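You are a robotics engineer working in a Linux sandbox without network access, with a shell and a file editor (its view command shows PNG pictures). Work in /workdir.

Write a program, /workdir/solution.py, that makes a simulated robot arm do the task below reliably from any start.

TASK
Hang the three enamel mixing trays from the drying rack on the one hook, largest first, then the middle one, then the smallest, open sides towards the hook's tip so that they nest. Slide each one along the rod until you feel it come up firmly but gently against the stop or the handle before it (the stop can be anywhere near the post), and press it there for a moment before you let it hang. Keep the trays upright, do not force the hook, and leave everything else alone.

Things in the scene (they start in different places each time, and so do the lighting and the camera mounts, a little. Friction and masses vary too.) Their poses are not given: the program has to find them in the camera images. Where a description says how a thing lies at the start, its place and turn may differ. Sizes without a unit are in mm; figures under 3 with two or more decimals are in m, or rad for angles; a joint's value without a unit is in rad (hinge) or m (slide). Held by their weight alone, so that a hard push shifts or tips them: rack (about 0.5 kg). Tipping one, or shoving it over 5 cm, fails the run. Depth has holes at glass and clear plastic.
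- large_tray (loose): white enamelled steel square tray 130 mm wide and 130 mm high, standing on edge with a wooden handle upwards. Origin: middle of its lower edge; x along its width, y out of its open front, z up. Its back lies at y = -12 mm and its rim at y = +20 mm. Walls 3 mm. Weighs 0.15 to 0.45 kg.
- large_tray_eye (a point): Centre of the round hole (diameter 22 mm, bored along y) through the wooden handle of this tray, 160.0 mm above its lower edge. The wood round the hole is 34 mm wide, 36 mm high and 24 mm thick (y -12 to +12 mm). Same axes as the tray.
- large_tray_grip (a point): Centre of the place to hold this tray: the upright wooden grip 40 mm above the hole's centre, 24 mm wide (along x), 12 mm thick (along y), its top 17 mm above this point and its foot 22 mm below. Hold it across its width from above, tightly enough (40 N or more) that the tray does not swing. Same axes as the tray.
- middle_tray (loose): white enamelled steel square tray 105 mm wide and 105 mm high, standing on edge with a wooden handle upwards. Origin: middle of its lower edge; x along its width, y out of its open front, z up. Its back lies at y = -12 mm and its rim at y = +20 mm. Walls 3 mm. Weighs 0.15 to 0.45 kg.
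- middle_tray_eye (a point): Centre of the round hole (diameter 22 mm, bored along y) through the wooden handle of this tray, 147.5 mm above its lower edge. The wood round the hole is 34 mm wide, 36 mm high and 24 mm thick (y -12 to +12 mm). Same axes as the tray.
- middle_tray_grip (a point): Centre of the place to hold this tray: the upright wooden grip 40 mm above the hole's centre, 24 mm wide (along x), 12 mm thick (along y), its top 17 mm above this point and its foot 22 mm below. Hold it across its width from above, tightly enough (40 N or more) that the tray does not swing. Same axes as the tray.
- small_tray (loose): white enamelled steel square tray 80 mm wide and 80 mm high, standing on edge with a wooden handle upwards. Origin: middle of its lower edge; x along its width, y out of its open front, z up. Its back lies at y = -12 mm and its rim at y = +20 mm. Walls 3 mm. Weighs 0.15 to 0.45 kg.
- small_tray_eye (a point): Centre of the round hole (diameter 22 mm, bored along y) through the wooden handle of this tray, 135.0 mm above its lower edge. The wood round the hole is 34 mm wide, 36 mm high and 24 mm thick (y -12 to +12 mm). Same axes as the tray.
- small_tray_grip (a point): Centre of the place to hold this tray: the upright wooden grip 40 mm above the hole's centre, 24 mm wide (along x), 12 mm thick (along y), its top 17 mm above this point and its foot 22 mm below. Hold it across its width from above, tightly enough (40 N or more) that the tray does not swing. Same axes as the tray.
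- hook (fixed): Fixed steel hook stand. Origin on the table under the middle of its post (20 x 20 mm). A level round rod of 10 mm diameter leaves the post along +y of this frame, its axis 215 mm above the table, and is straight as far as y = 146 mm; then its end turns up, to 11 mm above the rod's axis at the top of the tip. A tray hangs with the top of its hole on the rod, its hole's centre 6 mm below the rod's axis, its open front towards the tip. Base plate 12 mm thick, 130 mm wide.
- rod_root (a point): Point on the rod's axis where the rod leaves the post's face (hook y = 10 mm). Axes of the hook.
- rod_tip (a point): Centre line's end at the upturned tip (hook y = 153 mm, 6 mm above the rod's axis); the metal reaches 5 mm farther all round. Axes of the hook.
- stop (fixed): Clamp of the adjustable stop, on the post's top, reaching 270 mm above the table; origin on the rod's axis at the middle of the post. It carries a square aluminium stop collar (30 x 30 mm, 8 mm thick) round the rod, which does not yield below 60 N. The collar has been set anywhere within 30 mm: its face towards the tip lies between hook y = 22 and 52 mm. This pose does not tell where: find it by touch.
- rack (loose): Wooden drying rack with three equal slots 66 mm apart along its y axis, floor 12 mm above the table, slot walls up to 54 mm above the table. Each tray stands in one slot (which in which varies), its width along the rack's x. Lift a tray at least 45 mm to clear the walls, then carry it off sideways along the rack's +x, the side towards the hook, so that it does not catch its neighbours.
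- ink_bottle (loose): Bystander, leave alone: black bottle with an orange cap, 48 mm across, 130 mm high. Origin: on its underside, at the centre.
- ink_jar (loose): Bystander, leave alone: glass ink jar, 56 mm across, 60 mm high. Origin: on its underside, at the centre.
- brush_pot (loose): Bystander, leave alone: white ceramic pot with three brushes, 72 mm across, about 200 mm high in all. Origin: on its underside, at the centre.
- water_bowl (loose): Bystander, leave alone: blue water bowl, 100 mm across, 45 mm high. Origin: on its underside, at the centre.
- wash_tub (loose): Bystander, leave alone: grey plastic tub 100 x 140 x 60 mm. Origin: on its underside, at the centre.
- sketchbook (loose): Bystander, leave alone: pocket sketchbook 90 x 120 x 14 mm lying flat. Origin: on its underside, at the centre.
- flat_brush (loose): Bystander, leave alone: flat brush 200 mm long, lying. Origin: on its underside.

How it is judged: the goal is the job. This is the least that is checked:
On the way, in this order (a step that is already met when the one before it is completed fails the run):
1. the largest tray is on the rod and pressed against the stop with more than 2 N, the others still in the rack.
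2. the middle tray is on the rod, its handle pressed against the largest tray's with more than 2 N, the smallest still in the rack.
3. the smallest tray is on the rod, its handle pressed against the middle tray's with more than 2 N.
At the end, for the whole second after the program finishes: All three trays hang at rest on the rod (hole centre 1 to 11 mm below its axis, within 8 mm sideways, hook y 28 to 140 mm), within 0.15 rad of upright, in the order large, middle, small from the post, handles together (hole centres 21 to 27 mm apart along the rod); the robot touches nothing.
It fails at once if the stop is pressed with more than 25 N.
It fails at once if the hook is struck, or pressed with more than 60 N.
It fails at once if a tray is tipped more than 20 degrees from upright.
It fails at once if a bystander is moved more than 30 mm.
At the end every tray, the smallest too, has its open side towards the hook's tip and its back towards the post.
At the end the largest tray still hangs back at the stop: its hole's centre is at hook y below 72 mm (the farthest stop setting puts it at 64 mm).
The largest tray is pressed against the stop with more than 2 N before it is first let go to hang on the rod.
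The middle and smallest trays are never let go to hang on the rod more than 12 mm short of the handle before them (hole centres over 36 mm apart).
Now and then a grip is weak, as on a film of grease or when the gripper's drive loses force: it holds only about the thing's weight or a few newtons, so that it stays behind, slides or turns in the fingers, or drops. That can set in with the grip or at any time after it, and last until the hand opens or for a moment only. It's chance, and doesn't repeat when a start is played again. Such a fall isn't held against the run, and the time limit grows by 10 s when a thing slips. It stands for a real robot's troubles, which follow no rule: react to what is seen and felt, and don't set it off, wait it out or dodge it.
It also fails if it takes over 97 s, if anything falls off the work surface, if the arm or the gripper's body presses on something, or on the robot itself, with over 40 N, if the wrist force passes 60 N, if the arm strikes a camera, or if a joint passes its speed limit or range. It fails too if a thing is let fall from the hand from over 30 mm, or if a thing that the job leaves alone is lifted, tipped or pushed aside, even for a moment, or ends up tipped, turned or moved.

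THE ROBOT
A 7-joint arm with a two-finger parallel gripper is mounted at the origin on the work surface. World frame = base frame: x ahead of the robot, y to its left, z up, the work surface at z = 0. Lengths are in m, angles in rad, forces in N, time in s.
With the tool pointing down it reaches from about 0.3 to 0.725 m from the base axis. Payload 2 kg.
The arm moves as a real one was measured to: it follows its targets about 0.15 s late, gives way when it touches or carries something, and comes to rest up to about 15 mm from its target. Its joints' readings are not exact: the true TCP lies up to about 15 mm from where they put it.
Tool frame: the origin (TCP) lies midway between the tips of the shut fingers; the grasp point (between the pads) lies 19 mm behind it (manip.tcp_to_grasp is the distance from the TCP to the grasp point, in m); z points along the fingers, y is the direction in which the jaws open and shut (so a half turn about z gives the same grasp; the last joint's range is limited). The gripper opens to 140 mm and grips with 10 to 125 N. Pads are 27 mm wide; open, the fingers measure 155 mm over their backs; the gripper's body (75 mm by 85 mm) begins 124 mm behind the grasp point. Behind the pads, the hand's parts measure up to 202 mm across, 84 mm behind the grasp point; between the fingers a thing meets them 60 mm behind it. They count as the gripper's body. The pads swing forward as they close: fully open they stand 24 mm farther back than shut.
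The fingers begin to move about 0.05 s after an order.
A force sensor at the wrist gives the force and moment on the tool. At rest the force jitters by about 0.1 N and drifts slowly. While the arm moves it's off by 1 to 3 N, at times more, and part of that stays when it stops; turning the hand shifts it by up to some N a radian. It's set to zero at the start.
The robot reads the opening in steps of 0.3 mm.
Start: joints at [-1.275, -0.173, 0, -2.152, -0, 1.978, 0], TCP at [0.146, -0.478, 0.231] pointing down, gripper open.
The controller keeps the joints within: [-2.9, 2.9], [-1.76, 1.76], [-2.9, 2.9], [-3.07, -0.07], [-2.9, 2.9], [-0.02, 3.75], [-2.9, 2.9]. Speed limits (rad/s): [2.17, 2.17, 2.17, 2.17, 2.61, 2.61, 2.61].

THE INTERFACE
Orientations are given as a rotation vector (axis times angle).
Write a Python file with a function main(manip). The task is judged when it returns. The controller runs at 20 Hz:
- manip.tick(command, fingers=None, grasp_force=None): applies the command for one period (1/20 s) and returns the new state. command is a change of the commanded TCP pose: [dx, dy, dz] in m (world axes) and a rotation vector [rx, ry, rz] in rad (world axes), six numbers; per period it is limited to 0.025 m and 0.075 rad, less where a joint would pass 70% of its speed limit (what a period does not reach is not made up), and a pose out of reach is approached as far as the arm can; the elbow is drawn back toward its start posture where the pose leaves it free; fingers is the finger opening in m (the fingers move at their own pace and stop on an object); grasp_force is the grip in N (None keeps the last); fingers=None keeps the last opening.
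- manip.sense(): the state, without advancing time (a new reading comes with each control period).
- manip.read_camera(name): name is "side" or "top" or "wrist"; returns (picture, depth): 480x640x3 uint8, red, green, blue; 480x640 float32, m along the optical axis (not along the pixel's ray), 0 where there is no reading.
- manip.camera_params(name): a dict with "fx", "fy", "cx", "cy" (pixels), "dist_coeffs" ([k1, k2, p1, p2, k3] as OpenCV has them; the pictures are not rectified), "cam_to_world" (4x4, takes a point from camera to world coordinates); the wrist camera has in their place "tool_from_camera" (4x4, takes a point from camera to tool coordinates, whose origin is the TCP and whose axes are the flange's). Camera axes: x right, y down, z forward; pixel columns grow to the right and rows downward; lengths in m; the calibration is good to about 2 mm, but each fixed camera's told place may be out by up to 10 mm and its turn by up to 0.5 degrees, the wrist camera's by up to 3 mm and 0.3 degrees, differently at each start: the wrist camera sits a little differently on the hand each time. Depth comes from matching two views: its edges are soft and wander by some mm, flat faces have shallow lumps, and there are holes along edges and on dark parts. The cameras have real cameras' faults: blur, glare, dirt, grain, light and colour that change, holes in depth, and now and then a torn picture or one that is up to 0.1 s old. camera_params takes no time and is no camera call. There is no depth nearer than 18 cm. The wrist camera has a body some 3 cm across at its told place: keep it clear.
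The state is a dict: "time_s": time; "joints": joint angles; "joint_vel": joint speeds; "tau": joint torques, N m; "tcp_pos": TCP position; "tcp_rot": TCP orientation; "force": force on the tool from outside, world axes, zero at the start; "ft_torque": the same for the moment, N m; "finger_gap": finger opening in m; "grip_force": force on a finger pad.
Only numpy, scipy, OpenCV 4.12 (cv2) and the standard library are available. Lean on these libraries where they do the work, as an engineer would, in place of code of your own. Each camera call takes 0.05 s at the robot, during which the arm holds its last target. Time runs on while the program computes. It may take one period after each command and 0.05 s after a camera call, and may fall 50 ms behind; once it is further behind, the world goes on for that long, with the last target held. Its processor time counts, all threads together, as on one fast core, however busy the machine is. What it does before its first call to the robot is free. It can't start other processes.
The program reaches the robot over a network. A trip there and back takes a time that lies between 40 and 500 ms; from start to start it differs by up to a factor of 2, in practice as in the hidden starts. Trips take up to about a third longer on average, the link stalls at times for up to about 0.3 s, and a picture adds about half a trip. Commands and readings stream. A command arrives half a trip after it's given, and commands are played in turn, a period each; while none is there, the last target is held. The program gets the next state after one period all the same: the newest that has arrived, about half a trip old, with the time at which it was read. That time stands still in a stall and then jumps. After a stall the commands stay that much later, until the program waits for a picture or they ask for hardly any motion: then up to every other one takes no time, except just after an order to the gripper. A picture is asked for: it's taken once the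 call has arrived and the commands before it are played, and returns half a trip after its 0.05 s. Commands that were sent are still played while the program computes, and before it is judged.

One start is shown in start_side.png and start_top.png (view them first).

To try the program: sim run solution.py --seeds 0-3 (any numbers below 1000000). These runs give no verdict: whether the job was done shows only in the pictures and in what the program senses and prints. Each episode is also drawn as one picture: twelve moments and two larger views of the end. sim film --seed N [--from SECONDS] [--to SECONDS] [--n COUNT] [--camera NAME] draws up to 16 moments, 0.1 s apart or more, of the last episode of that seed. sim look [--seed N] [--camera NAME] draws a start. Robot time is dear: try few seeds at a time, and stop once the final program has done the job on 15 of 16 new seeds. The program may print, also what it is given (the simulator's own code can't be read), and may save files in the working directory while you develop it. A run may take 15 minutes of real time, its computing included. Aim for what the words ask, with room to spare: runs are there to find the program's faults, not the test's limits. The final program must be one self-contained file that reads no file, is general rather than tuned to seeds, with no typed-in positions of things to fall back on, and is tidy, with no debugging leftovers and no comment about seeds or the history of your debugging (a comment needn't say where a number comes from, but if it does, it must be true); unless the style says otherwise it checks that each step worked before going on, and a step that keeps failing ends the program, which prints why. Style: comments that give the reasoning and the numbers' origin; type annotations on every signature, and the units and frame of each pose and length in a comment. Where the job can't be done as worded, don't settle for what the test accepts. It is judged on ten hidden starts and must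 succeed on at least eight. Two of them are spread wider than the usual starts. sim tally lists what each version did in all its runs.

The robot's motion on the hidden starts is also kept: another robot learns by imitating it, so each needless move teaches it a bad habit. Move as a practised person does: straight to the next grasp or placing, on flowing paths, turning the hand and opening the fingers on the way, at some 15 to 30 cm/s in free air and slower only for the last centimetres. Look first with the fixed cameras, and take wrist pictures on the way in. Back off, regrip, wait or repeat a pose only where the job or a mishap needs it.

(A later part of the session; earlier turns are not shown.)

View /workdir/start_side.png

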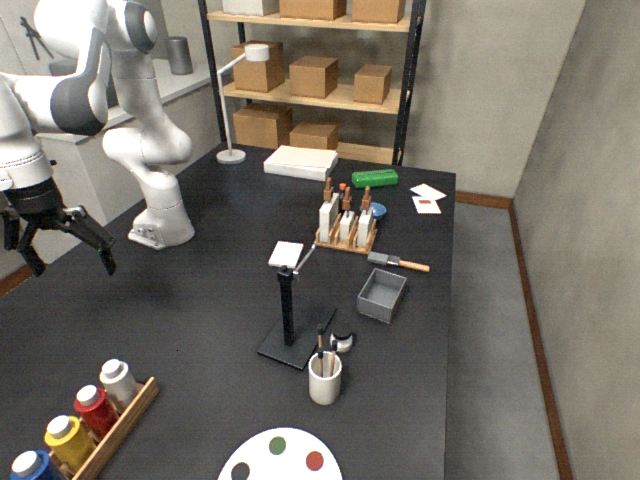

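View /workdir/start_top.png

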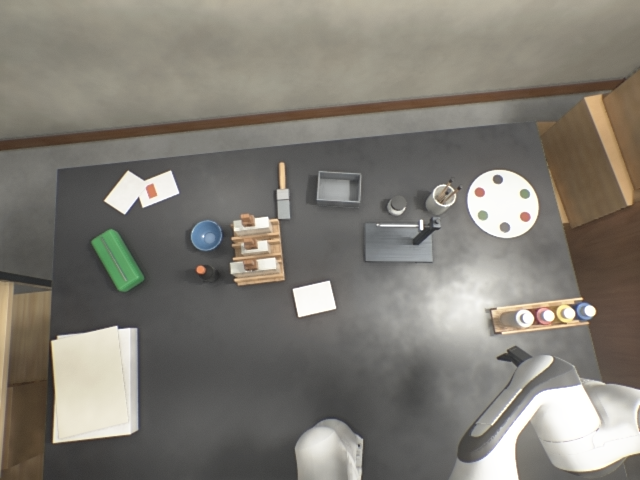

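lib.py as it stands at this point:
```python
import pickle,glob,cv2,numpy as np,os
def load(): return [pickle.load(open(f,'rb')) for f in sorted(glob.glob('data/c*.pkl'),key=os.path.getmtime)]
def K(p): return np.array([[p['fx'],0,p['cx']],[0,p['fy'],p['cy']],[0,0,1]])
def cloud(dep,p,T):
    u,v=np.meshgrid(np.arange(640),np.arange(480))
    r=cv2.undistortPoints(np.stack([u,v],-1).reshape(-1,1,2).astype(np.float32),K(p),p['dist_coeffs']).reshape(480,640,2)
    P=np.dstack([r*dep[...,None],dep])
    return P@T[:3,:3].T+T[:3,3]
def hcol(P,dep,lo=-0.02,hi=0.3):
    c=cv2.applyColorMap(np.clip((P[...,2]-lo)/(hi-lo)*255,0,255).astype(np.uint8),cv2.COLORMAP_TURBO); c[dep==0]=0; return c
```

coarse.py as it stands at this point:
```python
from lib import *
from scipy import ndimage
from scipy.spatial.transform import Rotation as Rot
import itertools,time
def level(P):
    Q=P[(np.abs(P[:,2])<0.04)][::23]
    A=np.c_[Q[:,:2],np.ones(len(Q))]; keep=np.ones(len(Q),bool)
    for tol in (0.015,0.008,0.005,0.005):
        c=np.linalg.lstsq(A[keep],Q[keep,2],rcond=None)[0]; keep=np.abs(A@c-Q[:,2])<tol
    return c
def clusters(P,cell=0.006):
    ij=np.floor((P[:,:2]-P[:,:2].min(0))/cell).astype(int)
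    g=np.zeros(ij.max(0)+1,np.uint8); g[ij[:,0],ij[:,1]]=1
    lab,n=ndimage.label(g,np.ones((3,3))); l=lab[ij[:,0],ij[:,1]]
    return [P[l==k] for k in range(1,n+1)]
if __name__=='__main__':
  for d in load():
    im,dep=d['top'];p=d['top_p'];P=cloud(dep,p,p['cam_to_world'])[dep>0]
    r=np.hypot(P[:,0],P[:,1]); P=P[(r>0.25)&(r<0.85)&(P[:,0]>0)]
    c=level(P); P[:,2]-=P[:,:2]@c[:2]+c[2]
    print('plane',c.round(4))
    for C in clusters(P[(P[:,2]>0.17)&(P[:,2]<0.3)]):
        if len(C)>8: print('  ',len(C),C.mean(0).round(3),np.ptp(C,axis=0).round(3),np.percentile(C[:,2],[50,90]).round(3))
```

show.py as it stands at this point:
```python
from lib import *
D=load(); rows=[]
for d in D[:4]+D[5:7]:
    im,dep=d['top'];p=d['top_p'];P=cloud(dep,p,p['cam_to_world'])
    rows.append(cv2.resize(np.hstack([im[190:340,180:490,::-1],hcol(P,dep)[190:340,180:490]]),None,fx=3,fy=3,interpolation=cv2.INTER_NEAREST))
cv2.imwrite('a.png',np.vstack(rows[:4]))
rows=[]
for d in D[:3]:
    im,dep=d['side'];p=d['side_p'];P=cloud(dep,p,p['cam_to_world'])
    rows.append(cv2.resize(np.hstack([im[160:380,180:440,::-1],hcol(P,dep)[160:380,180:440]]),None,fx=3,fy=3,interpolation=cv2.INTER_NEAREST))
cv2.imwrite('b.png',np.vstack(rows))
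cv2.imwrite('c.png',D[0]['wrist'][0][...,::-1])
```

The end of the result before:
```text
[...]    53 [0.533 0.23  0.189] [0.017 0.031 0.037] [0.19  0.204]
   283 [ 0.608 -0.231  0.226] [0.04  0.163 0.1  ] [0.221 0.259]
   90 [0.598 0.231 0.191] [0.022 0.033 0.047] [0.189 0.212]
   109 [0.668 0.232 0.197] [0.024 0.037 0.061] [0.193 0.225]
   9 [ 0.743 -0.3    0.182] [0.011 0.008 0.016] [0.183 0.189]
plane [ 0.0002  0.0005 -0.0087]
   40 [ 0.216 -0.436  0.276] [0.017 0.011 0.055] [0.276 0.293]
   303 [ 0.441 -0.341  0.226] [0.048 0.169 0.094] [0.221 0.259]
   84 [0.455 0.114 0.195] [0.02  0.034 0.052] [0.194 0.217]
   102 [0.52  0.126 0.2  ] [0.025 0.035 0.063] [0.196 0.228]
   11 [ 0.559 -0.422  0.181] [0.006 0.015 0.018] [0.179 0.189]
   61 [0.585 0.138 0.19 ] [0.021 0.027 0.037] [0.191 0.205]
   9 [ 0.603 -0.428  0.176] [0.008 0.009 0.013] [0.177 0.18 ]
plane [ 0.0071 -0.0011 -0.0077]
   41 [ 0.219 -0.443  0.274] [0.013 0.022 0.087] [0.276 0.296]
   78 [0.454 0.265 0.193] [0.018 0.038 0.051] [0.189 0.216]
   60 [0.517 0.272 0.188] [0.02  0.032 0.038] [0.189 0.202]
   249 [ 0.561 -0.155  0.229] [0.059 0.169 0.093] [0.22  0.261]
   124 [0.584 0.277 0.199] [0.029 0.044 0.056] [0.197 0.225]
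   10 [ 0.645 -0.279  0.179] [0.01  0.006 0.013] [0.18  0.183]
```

```bash
cd /workdir; cat > probe.py <<'E'
import sys; sys.path.insert(0,'/workdir')
import numpy as np, pickle, os, cv2
from scipy import ndimage
from scipy.spatial.transform import Rotation as Rot
from lib import cloud
from coarse import level, clusters
def down(yaw): return Rot.from_euler('z',yaw)*Rot.from_rotvec([np.pi,0,0])
def main(m):
    log=[];pics=[]
    s=m.sense(); C=dict(p=s['tcp_pos'].copy(),R=Rot.from_rotvec(s['tcp_rot']))
    def tick(p,R,f=None):
        s=m.tick(np.r_[p-C['p'],(R*C['R'].inv()).as_rotvec()],f); C['p']=p.copy();C['R']=R
        log.append((s,p.copy(),R.as_rotvec())); return s
    def move(p,R,T,f=None):
        p0,R0=C['p'],C['R']; w=(R*R0.inv()).as_rotvec(); n=int(T*20)
        for i in range(1,n+1):
            t=i/n; a=t*t*t*(10-15*t+6*t*t); tick(p0+a*(p-p0),Rot.from_rotvec(a*w)*R0,f)
    def hold(n):
        for i in range(n): tick(C['p'],C['R'])
    def pic():
        s0=m.sense(); im=m.read_camera('wrist'); pics.append((im,s0,m.sense()))
    im,dep=m.read_camera('top');p=m.camera_params('top');P=cloud(dep,p,p['cam_to_world'])[dep>0]
    r=np.hypot(P[:,0],P[:,1]); P=P[(r>0.25)&(r<0.85)&(P[:,0]>0.3)]
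    c=level(P); P[:,2]-=P[:,:2]@c[:2]+c[2]
    cl=[c for c in clusters(P[(P[:,2]>0.17)&(P[:,2]<0.3)]) if len(c)>30]
    cl.sort(key=len); hook=cl[-1]; hs=np.array([c.mean(0) for c in cl[:-1]]); hs=hs[np.argsort(hs[:,0])]
    d=hs[2]-hs[0]; yaw=np.arctan2(d[1],d[0]); big=cl[-2].mean(0)
    rod=hook[hook[:,2]<0.23]; ax=np.linalg.svd(rod[:,:2]-rod[:,:2].mean(0))[2][0]; ax*=np.sign(ax[1])
    tip=rod[np.argmax(rod[:,:2]@ax),:2]; hy=np.arctan2(ax[1],ax[0])
    move(np.array([0.3,-0.35,0.36]),down(-0.8),1.5,0.06)
    move(np.r_[hs[1,:2],0.32],down(yaw),3); hold(10); pic()
    move(np.r_[big[:2],0.27],down(yaw),1); hold(20); pic()
    for a in range(3):
        for sg in (1,-1):
            move(C['p']+np.eye(3)[a]*sg*0.003,C['R'],0.25); hold(12)
    move(np.r_[tip+ax*0.045,0.3],down(hy),2.5,0.024); hold(5)
    move(np.r_[tip+ax*0.045,0.24],down(hy),1); hold(15); pic(); pic()
    move(C['p']+[0,0,0.06],C['R'],0.7)
    move(C['p']-np.r_[ax,0]*0.1,C['R'],4); hold(15);pic()
    pickle.dump(dict(log=log,pics=pics,wp=m.camera_params('wrist'),tip=tip,hs=hs),open('/workdir/data/p%d.pkl'%os.getpid(),'wb'))
E
sim run probe.py --seeds 0,2; ls data pics
```

```text
seed 0: ran (24.56 s)
  peaks (forces smoothed over 0.04 s; joint_speed as a share of its limit): {'wrist_N': 1.56, 'joint_speed': 0.58}
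seed 2: ran (24.76 s)
  peaks (forces smoothed over 0.04 s; joint_speed as a share of its limit): {'wrist_N': 1.7, 'joint_speed': 0.58}
seed 0 drawn, picture: /workdir/pics/film_10_0.png
seed 2 drawn, picture: /workdir/pics/film_10_2.png
2 run
data:
c0_864.pkl
c1_1197.pkl
c2_1201.pkl
c3_1198.pkl
c4_1199.pkl
c5_2068.pkl
c6_2066.pkl
c7_2072.pkl
p2918.pkl
p2920.pkl

pics:
film_10_0.png
film_10_2.png
```

```bash
cd /workdir; cat > show.py <<'E'
from lib import *
from scipy.spatial.transform import Rotation as Rot
np.set_printoptions(precision=1,suppress=True,linewidth=200)
for k,f in enumerate(sorted(glob.glob('data/p*.pkl'))):
    d=pickle.load(open(f,'rb')); rows=[]
    for i in (0,1,2,4):
        (im,dep),s0,s=d['pics'][i]
        T=np.eye(4);T[:3,:3]=Rot.from_rotvec(s['tcp_rot']).as_matrix();T[:3,3]=s['tcp_pos']
        P=cloud(dep,d['wp'],T@d['wp']['tool_from_camera']); rows.append(np.hstack([im[...,::-1],hcol(P,dep)])); print(s0['time_s'],s['time_s'])
    cv2.imwrite('a%d.png'%k,np.vstack(rows))
    for i,(s,p,r) in enumerate(d['log']):
        if i%(4 if k==0 else 12)==0: print(i,'%.2f'%s['time_s'],p*1e3,(s['tcp_pos']-p)*1e3,(Rot.from_rotvec(s['tcp_rot'])*Rot.from_rotvec(r).inv()).as_rotvec()*1e3,s['force'],'%.1f'%(s['finger_gap']*1e3))
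E
python3 show.py
```

View /workdir/a0.png

View /workdir/a1.png

```text
5.125 5.2917
7.3 7.4667
17.0667 17.2583
22.875 23.225
0 0.17 [ 145.6 -477.7  230.9] [-0.1 -0.  -0.1] [ 0.   0.  -0.1] [0.  0.1 0.1] 140.0
4 0.38 [ 151.1 -473.2  235.5] [-5.5 -4.6 -4.6] [ -0.1  -0.  -17. ] [-0.1 -0.1 -0.1] 111.3
8 0.57 [ 170.8 -456.9  252. ] [-22.4 -20.  -20.9] [ -0.6   0.8 -71.4] [-1.5  0.3 -1.4] 61.9
12 0.78 [ 203.7 -429.6  279.5] [-36.7 -38.7 -37.9] [  -8.5    2.2 -131. ] [-2.5 -0.5 -0.3] 60.0
16 0.97 [ 241.9 -398.1  311.4] [-42.4 -45.  -40.9] [ -17.6    6.5 -164.2] [-2.8 -0.7 -0.8] 60.0
20 1.18 [ 274.8 -370.8  338.9] [-36.8 -39.  -34.5] [ -26.     3.7 -154.5] [-1.9 -0.4 -0. ] 60.0
24 1.38 [ 294.5 -354.5  355.4] [-22.4 -25.8 -22. ] [ -31.1    0.8 -109.1] [-2.8  1.9 -0.8] 60.0
28 1.57 [ 299.9 -350.   360. ] [ -6.9 -12.1  -8.2] [-31.8   0.8 -52.5] [-3.4  0.8  0.1] 60.0
32 1.77 [ 300.2 -349.4  360. ] [-1.4 -6.3 -1.6] [-30.8   1.8 -23.4] [-3.8  0.7 -0.2] 60.0
36 1.98 [ 302.  -342.9  359.5] [ -3.4 -12.1  -1.1] [-29.1   2.6 -24.7] [-4.  -0.4 -0.4] 60.0
40 2.17 [ 307.1 -325.4  358.2] [ -6.3 -25.6  -0.1] [-25.    4.1 -33.8] [-5.  -0.5 -0.3] 60.0
44 2.37 [ 316.  -294.6  355.9] [ -8.6 -44.6   1.1] [-16.2  10.2 -39.7] [-4.9 -0.9 -0.6] 60.0
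48 2.58 [ 328.7 -250.6  352.6] [-11.1 -59.7   2.9] [ -4.5  12.1 -44.1] [-5.4 -1.5  0.3] 60.0
52 2.77 [ 344.6 -195.4  348.4] [-13.5 -70.6   5.3] [ -2.5  13.3 -55.6] [-4.3 -0.5 -1.4] 60.0
56 2.98 [ 362.8 -132.4  343.7] [-15.7 -78.1   6.3] [ -4.6  13.4 -65.1] [-5.2 -1.4  0.2] 60.0
60 3.17 [381.9 -65.8 338.8] [-17.6 -80.9   6.3] [ -7.5  12.3 -69.9] [-6.4 -1.5 -0.9] 60.0
64 3.38 [400.8  -0.5 333.9] [-20.6 -78.    5.9] [ -9.5  14.3 -69.2] [-7.1 -2.  -0.6] 60.0
68 3.58 [418.   59.1 329.4] [-26.6 -71.4   4.6] [-13.   18.  -64.8] [-6.5 -1.9 -0.2] 60.0
72 3.77 [432.4 109.1 325.7] [-27.2 -63.7   3.7] [-23.9   2.1 -55.6] [-7.3 -2.1  0.4] 60.0
76 3.98 [443.2 146.7 322.9] [-22.5 -49.7   2.4] [-17.4  -6.  -42.2] [-7.9 -2.  -0.3] 60.0
80 4.17 [450.1 170.7 321.1] [-17.7 -30.4   0.8] [  4.4  -2.2 -28.2] [-7.8 -2.8  0.1] 60.0
84 4.38 [453.5 182.2 320.2] [-13.2 -15.7  -0.3] [  9.1   3.7 -12.3] [-8.5 -1.6  0.2] 60.0
88 4.58 [454.2 184.9 320. ] [-9.5 -4.6 -1.5] [5.6 8.2 0.8] [-8.1 -2.  -0.4] 60.0
92 4.78 [454.3 184.9 320. ] [-7.3 -1.6 -1.3] [5.  9.7 5.6] [-8.4 -3.   0.1] 60.0
96 4.97 [454.3 184.9 320. ] [-7.2 -2.  -1. ] [ 5.6 10.5  6. ] [-8.3 -2.9 -0.3] 60.0
100 5.35 [454.3 184.9 319.9] [-7.9 -1.8 -0.8] [ 5.9 12.2  6.6] [-8.2 -2.6  0.4] 60.0
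104 5.55 [454.3 184.9 314.8] [-8.1 -1.6  3.9] [ 6.2 13.4  6.8] [-8.2 -2.9  0.4] 60.0
108 5.75 [454.3 184.9 299.7] [-7.8 -1.4 17.4] [ 6.1 16.   6.9] [-8.1 -3.   0.9] 60.0
112 5.95 [454.3 184.9 281.8] [-7.2 -0.7 21.4] [ 6.4 23.   7.2] [-7.3 -2.7  1. ] 60.0
116 6.15 [454.3 184.9 271.3] [-7.3 -0.6 12. ] [ 5.5 28.1  7.3] [-8.2 -2.5  0.3] 60.0
120 6.35 [454.3 184.9 270. ] [-7.5 -0.6  1.8] [ 5.4 26.7  7.3] [-8.4 -2.7  0.2] 60.0
124 6.55 [454.3 184.9 270. ] [-7.  -0.4  0.5] [ 6.2 23.4  7.3] [-8.5 -2.9  0.4] 60.0
128 6.74 [454.3 184.9 270. ] [-6.9 -0.5  1.2] [ 6.6 22.1  7.3] [-8.3 -2.5  0.3] 60.0
132 6.94 [454.3 184.9 270. ] [-7.1 -0.6  1.3] [ 6.5 21.8  7.3] [-8.4 -2.5  0.2] 60.0
136 7.14 [454.3 184.9 270. ] [-7.2 -0.7  1.4] [ 6.5 21.2  7.1] [-8.3 -2.5  0.4] 60.0
140 7.52 [454.4 184.9 270. ] [-7.6 -0.8  1.6] [ 6.6 20.7  7.2] [-8.2 -2.7  0.1] 60.0
144 7.72 [457.3 184.9 270. ] [-10.2  -0.7   1.5] [ 6.7 20.4  7.3] [-8.  -2.3  0. ] 60.0
148 7.92 [457.3 184.9 270. ] [-8.4 -1.3  0.6] [ 7.  18.3  6.9] [-8.2 -2.1  0.3] 60.0
152 8.12 [457.3 184.9 270. ] [-8.1 -1.2  0.1] [ 7.2 18.6  7. ] [-8.3 -2.5  0.3] 60.0
156 8.32 [457.3 184.9 270. ] [-8.2 -1.1  0.3] [ 7.2 18.3  7.2] [-8.2 -2.6  0.4] 60.0
160 8.52 [454.4 184.9 270. ] [-5.4 -1.1  0.5] [ 7.3 18.2  7.3] [-8.4 -2.8  0.2] 60.0
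164 8.71 [454.3 184.9 270. ] [-5.5 -0.3  0.6] [ 7.9 18.   7.4] [-8.2 -3.   0.4] 60.0
168 8.92 [454.3 184.9 270. ] [-5.7  0.2  0.7] [ 7.9 17.9  7.6] [-8.3 -2.7  0.2] 60.0
172 9.11 [454.3 184.9 270. ] [-5.6 -0.   0.9] [ 8.1 17.6  7.4] [-8.5 -3.   0.2] 60.0
176 9.32 [454.3 187.  270. ] [-5.7 -2.   1. ] [ 8.1 17.5  7.4] [-8.3 -2.9  0.1] 60.0
180 9.45 [454.3 187.9 270. ] [-5.8 -2.6  1.1] [ 8.3 17.5  7.4] [-8.2 -3.   0.3] 60.0
184 9.72 [454.3 187.9 270. ] [-6.9 -0.   1.1] [ 7.6 17.3  7.9] [-8.4 -3.   0.1] 60.0
188 9.92 [454.3 187.9 270. ] [-6.6 -0.7  1.1] [ 7.8 17.4  7.3] [-8.2 -2.9  0.3] 60.0
192 10.12 [454.3 187.  270. ] [-6.7  0.4  1.1] [ 7.9 17.6  7.4] [-8.  -3.   0.4] 60.0
196 10.32 [454.3 184.9 270. ] [-6.6  2.1  1.1] [ 7.7 17.4  7.2] [-8.3 -2.9  0.3] 60.0
200 10.52 [454.3 184.9 270. ] [-5.7 -0.4  1.1] [ 7.5 17.5  3.4] [-8.2 -2.7  0. ] 60.0
204 10.72 [454.3 184.9 270. ] [-5.8 -0.1  1.1] [ 7.8 17.6  4.6] [-8.2 -2.7  0.5] 60.0
208 10.92 [454.3 184.9 270.2] [-5.9 -0.   0.9] [ 7.8 17.6  5.7] [-8.1 -2.6  0.3] 60.0
212 11.11 [454.3 184.9 273. ] [-5.9 -0.1 -1.9] [ 7.9 17.7  6.2] [-8.4 -2.6  0.1] 60.0
216 11.32 [454.3 184.9 273. ] [-5.9 -0.  -1.9] [ 8.1 17.7  6.9] [-8.5 -2.8  0. ] 60.0
220 11.52 [454.3 184.9 273. ] [-5.9 -0.  -1.8] [ 8.2 17.6  7.5] [-8.4 -2.6  0.1] 60.0
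224 11.71 [454.3 184.9 273. ] [-6.  -0.  -1.8] [ 8.3 17.7  7.6] [-8.4 -2.6  0.2] 60.0
228 11.92 [454.3 184.9 270.2] [-5.9 -0.   1.1] [ 8.3 17.5  7.7] [-8.2 -2.7  0.1] 60.0
232 12.12 [454.3 184.9 270. ] [-5.9 -0.1  1.2] [ 8.2 17.5  7.6] [-8.1 -2.6  0. ] 60.0
236 12.32 [454.3 184.9 270. ] [-6.  -0.2  1.1] [ 8.  17.8  7.5] [-8.3 -2.6 -0.1] 60.0
240 12.52 [454.3 184.9 270. ] [-6.  -0.2  1.1] [ 8.  17.7  7.5] [-8.2 -2.6 -0.1] 60.0
244 12.72 [454.3 184.4 270.1] [-6.1  0.5  1.1] [ 8.  17.7  4.5] [-8.4 -2.4 -0.1] 59.0
248 12.92 [455.  178.6 270.7] [-6.7  5.9  0.5] [  7.4  17.8 -25.7] [-8.4 -2.6 -0. ] 23.9
252 13.12 [456.8 163.4 272.2] [-6.9 17.2 -1.1] [   3.9   16.7 -103.4] [-8.8 -1.9  0.3] 23.9
256 13.32 [459.8 137.6 274.9] [-5.2 30.3 -3.8] [   1.7   16.1 -185.9] [-8.5 -2.9  0.2] 23.9
260 13.52 [463.9 102.7 278.5] [-2.1 42.4 -6.6] [   1.8   14.2 -258.5] [-9.7 -2.   0. ] 23.9
264 13.71 [468.7  61.6 282.8] [-0.4 52.  -7.2] [   4.9    7.1 -319.7] [-10.4  -4.5  -0.2] 23.9
268 13.92 [473.8  18.3 287.2] [ 1.2 52.3 -6.8] [   9.1   -1.8 -339.4] [-11.1  -7.5  -0.2] 23.9
272 14.12 [478.6 -22.8 291.5] [ 0.6 49.7 -8.2] [  12.1   -6.9 -334.1] [-10.   -8.6   0.4] 23.9
276 14.32 [482.7 -57.7 295.1] [ 0.  43.1 -8.1] [  15.3  -13.2 -297.4] [-10.3 -10.4   0.2] 23.9
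280 14.52 [485.7 -83.4 297.8] [-1.  33.9 -4.7] [  19.7  -22.5 -235.2] [ -9.2 -11.5   0.4] 23.9
284 14.72 [487.5 -98.6 299.3] [-0.4 23.  -2.6] [  20.2  -28.5 -158.6] [ -9.  -14.1  -0.2] 23.9
288 14.92 [ 488.2 -104.5  299.9] [ 1.6 11.5 -2.3] [ 13.3 -27.5 -84.2] [ -8.3 -14.7  -1. ] 23.9
292 15.11 [ 488.3 -105.   300. ] [ 2.7  3.4 -2. ] [  8.5 -24.9 -35.8] [ -8.1 -14.1  -0.2] 23.9
296 15.32 [ 488.3 -105.   300. ] [ 2.6  1.4 -1.6] [  3.8 -22.9 -17.6] [ -7.8 -14.4  -0.4] 23.9
300 15.52 [ 488.3 -105.   296.5] [2.4 0.8 2.1] [ -1.3 -22.  -13.8] [ -8.2 -14.5  -0.3] 23.9
304 15.72 [ 488.3 -105.   281. ] [ 1.9 -0.9 16.7] [ -6.3 -19.  -12.9] [ -7.5 -14.1   0.4] 23.9
308 15.92 [ 488.3 -105.   259. ] [-3.2 -1.8 27.3] [ -9.4   5.1 -12.5] [ -7.1 -14.1  -0.2] 23.9
312 16.11 [ 488.3 -105.   243.5] [-6.9 -1.8 21.2] [ -9.8  24.3 -11.8] [ -7.7 -14.5   0.5] 23.9
316 16.32 [ 488.3 -105.   240. ] [-7.1 -2.1  5. ] [-10.5  27.  -11.5] [ -7.8 -14.3  -0.5] 23.9
320 16.52 [ 488.3 -105.   240. ] [-6.6 -2.2  0.2] [-10.8  23.5 -11.5] [ -7.9 -14.1   0. ] 23.9
324 16.71 [ 488.3 -105.   240. ] [-6.1 -2.2  0.6] [-10.7  21.6 -11.6] [ -7.8 -14.1   0.1] 23.9
328 16.92 [ 488.3 -105.   240. ] [-6.  -2.2  0.8] [-10.6  21.1 -11.6] [ -7.8 -14.3   0.1] 23.9
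332 17.48 [ 488.3 -105.   240.2] [-6.1 -2.2  1. ] [-10.7  20.6 -11.7] [ -7.9 -14.2  -0.1] 23.9
336 17.68 [ 488.3 -105.   254.8] [ -6.1  -2.2 -13.5] [-10.7  20.5 -11.7] [ -8.  -14.6  -0.2] 23.9
340 17.88 [ 488.3 -105.   285.2] [ -0.9  -3.3 -37.7] [-13.9   7.7 -11.7] [ -7.7 -13.8  -2. ] 23.9
344 18.07 [ 488.3 -105.   299.8] [  6.4  -4.8 -24.6] [-17.8 -14.8 -12.6] [ -7.8 -13.5   0. ] 23.9
348 18.27 [ 488.2 -105.1  300. ] [ 5.1 -4.1 -1. ] [-16.5 -19.1 -13. ] [ -7.9 -14.4   1. ] 23.9
352 18.47 [ 488.1 -105.6  300. ] [ 3.5 -3.2 -0.5] [-16.  -14.1 -12.6] [ -7.6 -14.5  -0.4] 23.9
356 18.68 [ 487.6 -107.   300. ] [ 3.6 -2.3 -0.5] [-16.2 -13.5 -12.6] [ -7.6 -14.3  -0.2] 23.9
360 18.88 [ 486.8 -109.7  300. ] [ 4.  -1.1 -0.4] [-16.4 -13.3 -12.8] [ -7.7 -14.2  -0.4] 23.9
364 19.07 [ 485.5 -113.7  300. ] [ 4.6  0.3 -0.4] [-16.6 -13.1 -13. ] [ -7.9 -14.6  -0.4] 23.9
368 19.27 [ 483.8 -119.   300. ] [ 5.2  1.6 -0.4] [-16.8 -12.4 -13.3] [ -8.1 -14.1  -0.3] 23.9
372 19.48 [ 481.7 -125.6  300. ] [ 5.7  2.8 -0.5] [-16.8 -11.5 -13.7] [ -8.  -14.2  -0.4] 23.9
376 19.67 [ 479.3 -133.2  300. ] [ 6.3  4.3 -0.5] [-16.8 -10.8 -13.8] [ -8.  -13.8  -0.5] 23.9
380 19.88 [ 476.6 -141.6  300. ] [ 6.7  4.9 -0.5] [-16.9 -10.  -14.1] [ -8.4 -14.6  -0.6] 23.9
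384 20.07 [ 473.8 -150.4  300. ] [ 6.9  5.5 -0.6] [-17.   -9.3 -14.3] [ -7.5 -13.9  -0.5] 23.9
388 20.27 [ 471.  -159.4  300. ] [ 7.   5.8 -0.6] [-17.1  -8.8 -14.4] [ -7.5 -14.8  -0.4] 23.9
392 20.48 [ 468.3 -168.   300. ] [ 6.9  5.8 -0.6] [-17.2  -8.5 -14.4] [ -7.8 -14.2  -0.1] 23.9
396 20.68 [ 465.7 -176.   300. ] [ 6.5  5.4 -0.6] [-17.4  -8.2 -14.3] [ -7.5 -14.2  -0.6] 23.9
400 20.87 [ 463.4 -183.2  300. ] [ 5.9  5.  -0.6] [-17.5  -7.9 -14.1] [ -7.7 -14.3  -0.3] 23.9
404 21.07 [ 461.5 -189.2  300. ] [ 4.9  3.6 -0.6] [-17.5  -7.6 -13.9] [ -7.3 -14.4  -0.3] 23.9
408 21.27 [ 460.  -193.9  300. ] [ 4.   2.3 -0.7] [-17.7  -7.3 -13.7] [ -7.6 -13.9  -0. ] 23.9
412 21.47 [ 459.  -197.2  300. ] [ 3.1  0.9 -0.6] [-17.8  -7.3 -13.4] [ -8.  -14.4  -0.4] 23.9
416 21.68 [ 458.3 -199.2  300. ] [ 2.1 -0.9 -0.7] [-17.8  -7.  -13.1] [ -7.9 -14.2  -0.4] 23.9
420 21.88 [ 458.1 -200.1  300. ] [ 1.3 -2.4 -0.6] [-17.9  -6.8 -12.8] [ -7.8 -14.5  -0.3] 23.9
424 22.07 [ 458.  -200.3  300. ] [ 0.9 -3.4 -0.6] [-17.3  -7.1 -12.8] [ -7.6 -14.3   0.2] 23.9
428 22.15 [ 458.  -200.3  300. ] [ 0.8 -3.5 -0.6] [-17.1  -7.2 -12.6] [ -8.  -14.1  -0.3] 23.9
432 22.48 [ 458.  -200.3  300. ] [ 0.8 -3.5 -0.5] [-17.3  -7.3 -12.4] [ -7.5 -14.1  -0.1] 23.9
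436 22.68 [ 458.  -200.3  300. ] [ 0.8 -3.4 -0.5] [-17.3  -7.3 -12.4] [ -7.8 -14.4  -0.2] 23.9
440 22.88 [ 458.  -200.3  300. ] [ 0.8 -3.4 -0.4] [-17.4  -7.4 -12.4] [ -7.9 -13.9  -0.1] 23.9
5.2333 5.4
7.4083 7.575
17.1667 17.475
23.0917 23.425
0 0.28 [ 145.7 -477.7  230.9] [-0.1 -0.  -0.1] [ 0.1 -0.  -0.2] [-0.2 -0.  -0.1] 140.0
12 0.88 [ 203.7 -429.6  279.5] [-35.5 -37.9 -37. ] [  -8.7    2.3 -128.3] [ 0.4 -1.2 -0.1] 60.0
24 1.48 [ 294.5 -354.5  355.4] [-21.3 -24.8 -21. ] [ -31.1    0.9 -105.3] [ 1.5  0.9 -0.8] 60.0
36 2.08 [ 303.3 -343.   359.5] [ -4.7 -11.9  -1.1] [-29.    2.7 -25.3] [ 0.1  0.7 -0.2] 60.0
48 2.68 [ 346.5 -252.   352.6] [-19.2 -57.    2.4] [ -6.    9.  -44.5] [-1.   0.1 -0.3] 60.0
60 3.28 [432.9 -69.8 338.8] [-34.7 -74.    5.4] [ -4.3  17.6 -71.7] [ 0.6  0.9 -1. ] 60.0
72 3.88 [514.8 102.7 325.7] [-37.6 -54.6   3.1] [ -2.8  -7.6 -59.9] [-0.5  3.3  1. ] 60.0
84 4.47 [549.  174.8 320.2] [-14.6 -13.9  -0.9] [ 11.1  -4.9 -11.3] [-0.7  3.1  0.7] 60.0
96 5.08 [550.3 177.4 320. ] [-0.5  1.4 -1.5] [ 15.4 -11.5   7.1] [-0.2  2.1  0. ] 60.0
108 5.85 [576.7 169.4 299.7] [-25.4   6.9  16.4] [12.6 -8.5  2.5] [-1.   1.9  0.7] 60.0
120 6.46 [615.3 157.7 270. ] [-12.8  -0.5  -2. ] [ 12.2  16.6 -20.7] [ 0.3  2.  -0.4] 60.0
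132 7.05 [615.3 157.7 270. ] [-5.6 -0.5 -1.6] [  5.5   8.5 -17.7] [-0.2  1.9  0.1] 60.0
144 7.83 [618.3 157.7 270. ] [-7.3 -2.8 -1.7] [ -4.8   5.5 -16. ] [-0.3  1.8 -0.2] 60.0
156 8.43 [618.3 157.7 270. ] [-5.4 -5.  -0.7] [-11.2   1.1 -15.1] [-0.1  2.1  0. ] 60.0
168 9.03 [615.3 157.7 270. ] [-2.2 -5.4 -1. ] [-16.9   0.  -13.6] [-0.3  2.2 -0.3] 60.0
180 9.62 [615.3 160.7 270. ] [-2.5 -7.8 -1.3] [-16.8   0.7 -13. ] [-0.2  1.8 -0.1] 60.0
192 10.23 [615.3 159.7 270. ] [-3.  -5.  -1.4] [-17.1   0.9 -12.2] [-0.3  1.9 -0.1] 60.0
204 10.83 [615.3 157.7 270. ] [-2.3 -6.  -1.6] [-17.    1.4 -13.9] [-0.1  1.9  0.1] 60.0
216 11.43 [615.3 157.7 273. ] [-1.5 -5.5 -3.5] [-16.6  -1.  -13.7] [-0.1  2.5  0.1] 60.0
228 12.03 [615.3 157.7 270.2] [-0.6 -5.2  0.5] [-15.9  -3.4 -13.8] [-0.1  2.1 -0.2] 60.0
240 12.63 [615.3 157.7 270. ] [-0.6 -5.2  0.8] [-15.9  -3.4 -13.7] [ 0.   1.8 -0.2] 60.0
252 13.23 [614.3 137.8 272.2] [ 1.  12.2 -1.5] [ -16.7   -4.3 -119.4] [-0.2  2.6 -0. ] 23.9
264 13.83 [609.6  44.2 282.8] [11.6 46.  -8.1] [ -23.8   -9.  -371.9] [-0.6  2.2  0.2] 23.9
276 14.43 [604.1 -65.6 295.1] [10.7 40.3 -7.3] [ -21.6  -13.2 -375.9] [-1.2  2.1  0.4] 23.9
288 15.03 [ 601.9 -108.5  299.9] [ 4.   4.1 -4.3] [ -19.7  -12.6 -108.6] [-3.2  1.8  0.4] 23.9
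300 15.62 [ 601.9 -109.1  296.5] [ 2.5 -4.2  0.9] [-19.4 -11.9 -15.1] [-3.1  2.9  0.4] 23.9
312 16.23 [ 601.9 -109.1  243.5] [-6.9 -2.6 25.9] [-13.2  24.2 -13.9] [-2.3  1.9  0.6] 23.9
324 16.79 [ 601.9 -109.1  240. ] [-5.6 -2.7 -0.3] [-12.4  23.3 -12.9] [-3.   2.3  0.1] 23.9
336 17.89 [ 601.9 -109.1  254.8] [ -5.4  -2.4 -15.1] [-11.2  22.6 -12.5] [-3.2  2.6 -0.1] 23.9
348 18.49 [ 601.9 -109.1  300. ] [ 3.9 -3.7 -0.1] [-17.2 -19.2 -13.3] [-2.6  2.8  1. ] 23.9
360 18.97 [ 601.  -113.9  300. ] [ 2.7  0.7 -0.1] [-15.8 -13.4 -14.5] [-2.9  3.1 -0. ] 23.9
372 19.69 [ 598.1 -130.3  300. ] [ 4.   8.5 -0.1] [-15.9 -13.3 -15.8] [-3.2  2.3 -0.1] 23.9
384 20.29 [ 593.5 -156.   300. ] [ 4.2 14.2 -0.3] [-16.3 -12.5 -15.6] [-3.1  2.3  0.1] 23.9
396 20.89 [ 588.8 -182.4  300. ] [ 2.  14.2 -1.1] [-17.1 -10.2 -15.1] [-3.2  2.3 -0. ] 23.9
408 21.48 [ 585.5 -200.8  300. ] [ 1.2  8.2 -1.3] [-19.5 -11.1 -14.6] [-3.2  2.6  0.3] 23.9
420 22.09 [ 584.4 -207.3  300. ] [ 0.4  0.1 -1.2] [-20.7 -12.2 -14. ] [-2.7  2.2  0.2] 23.9
432 22.68 [ 584.3 -207.5  300. ] [-0.1 -2.8 -1.2] [-20.7 -11.7 -13.9] [-3.3  2.6  0.2] 23.9
```

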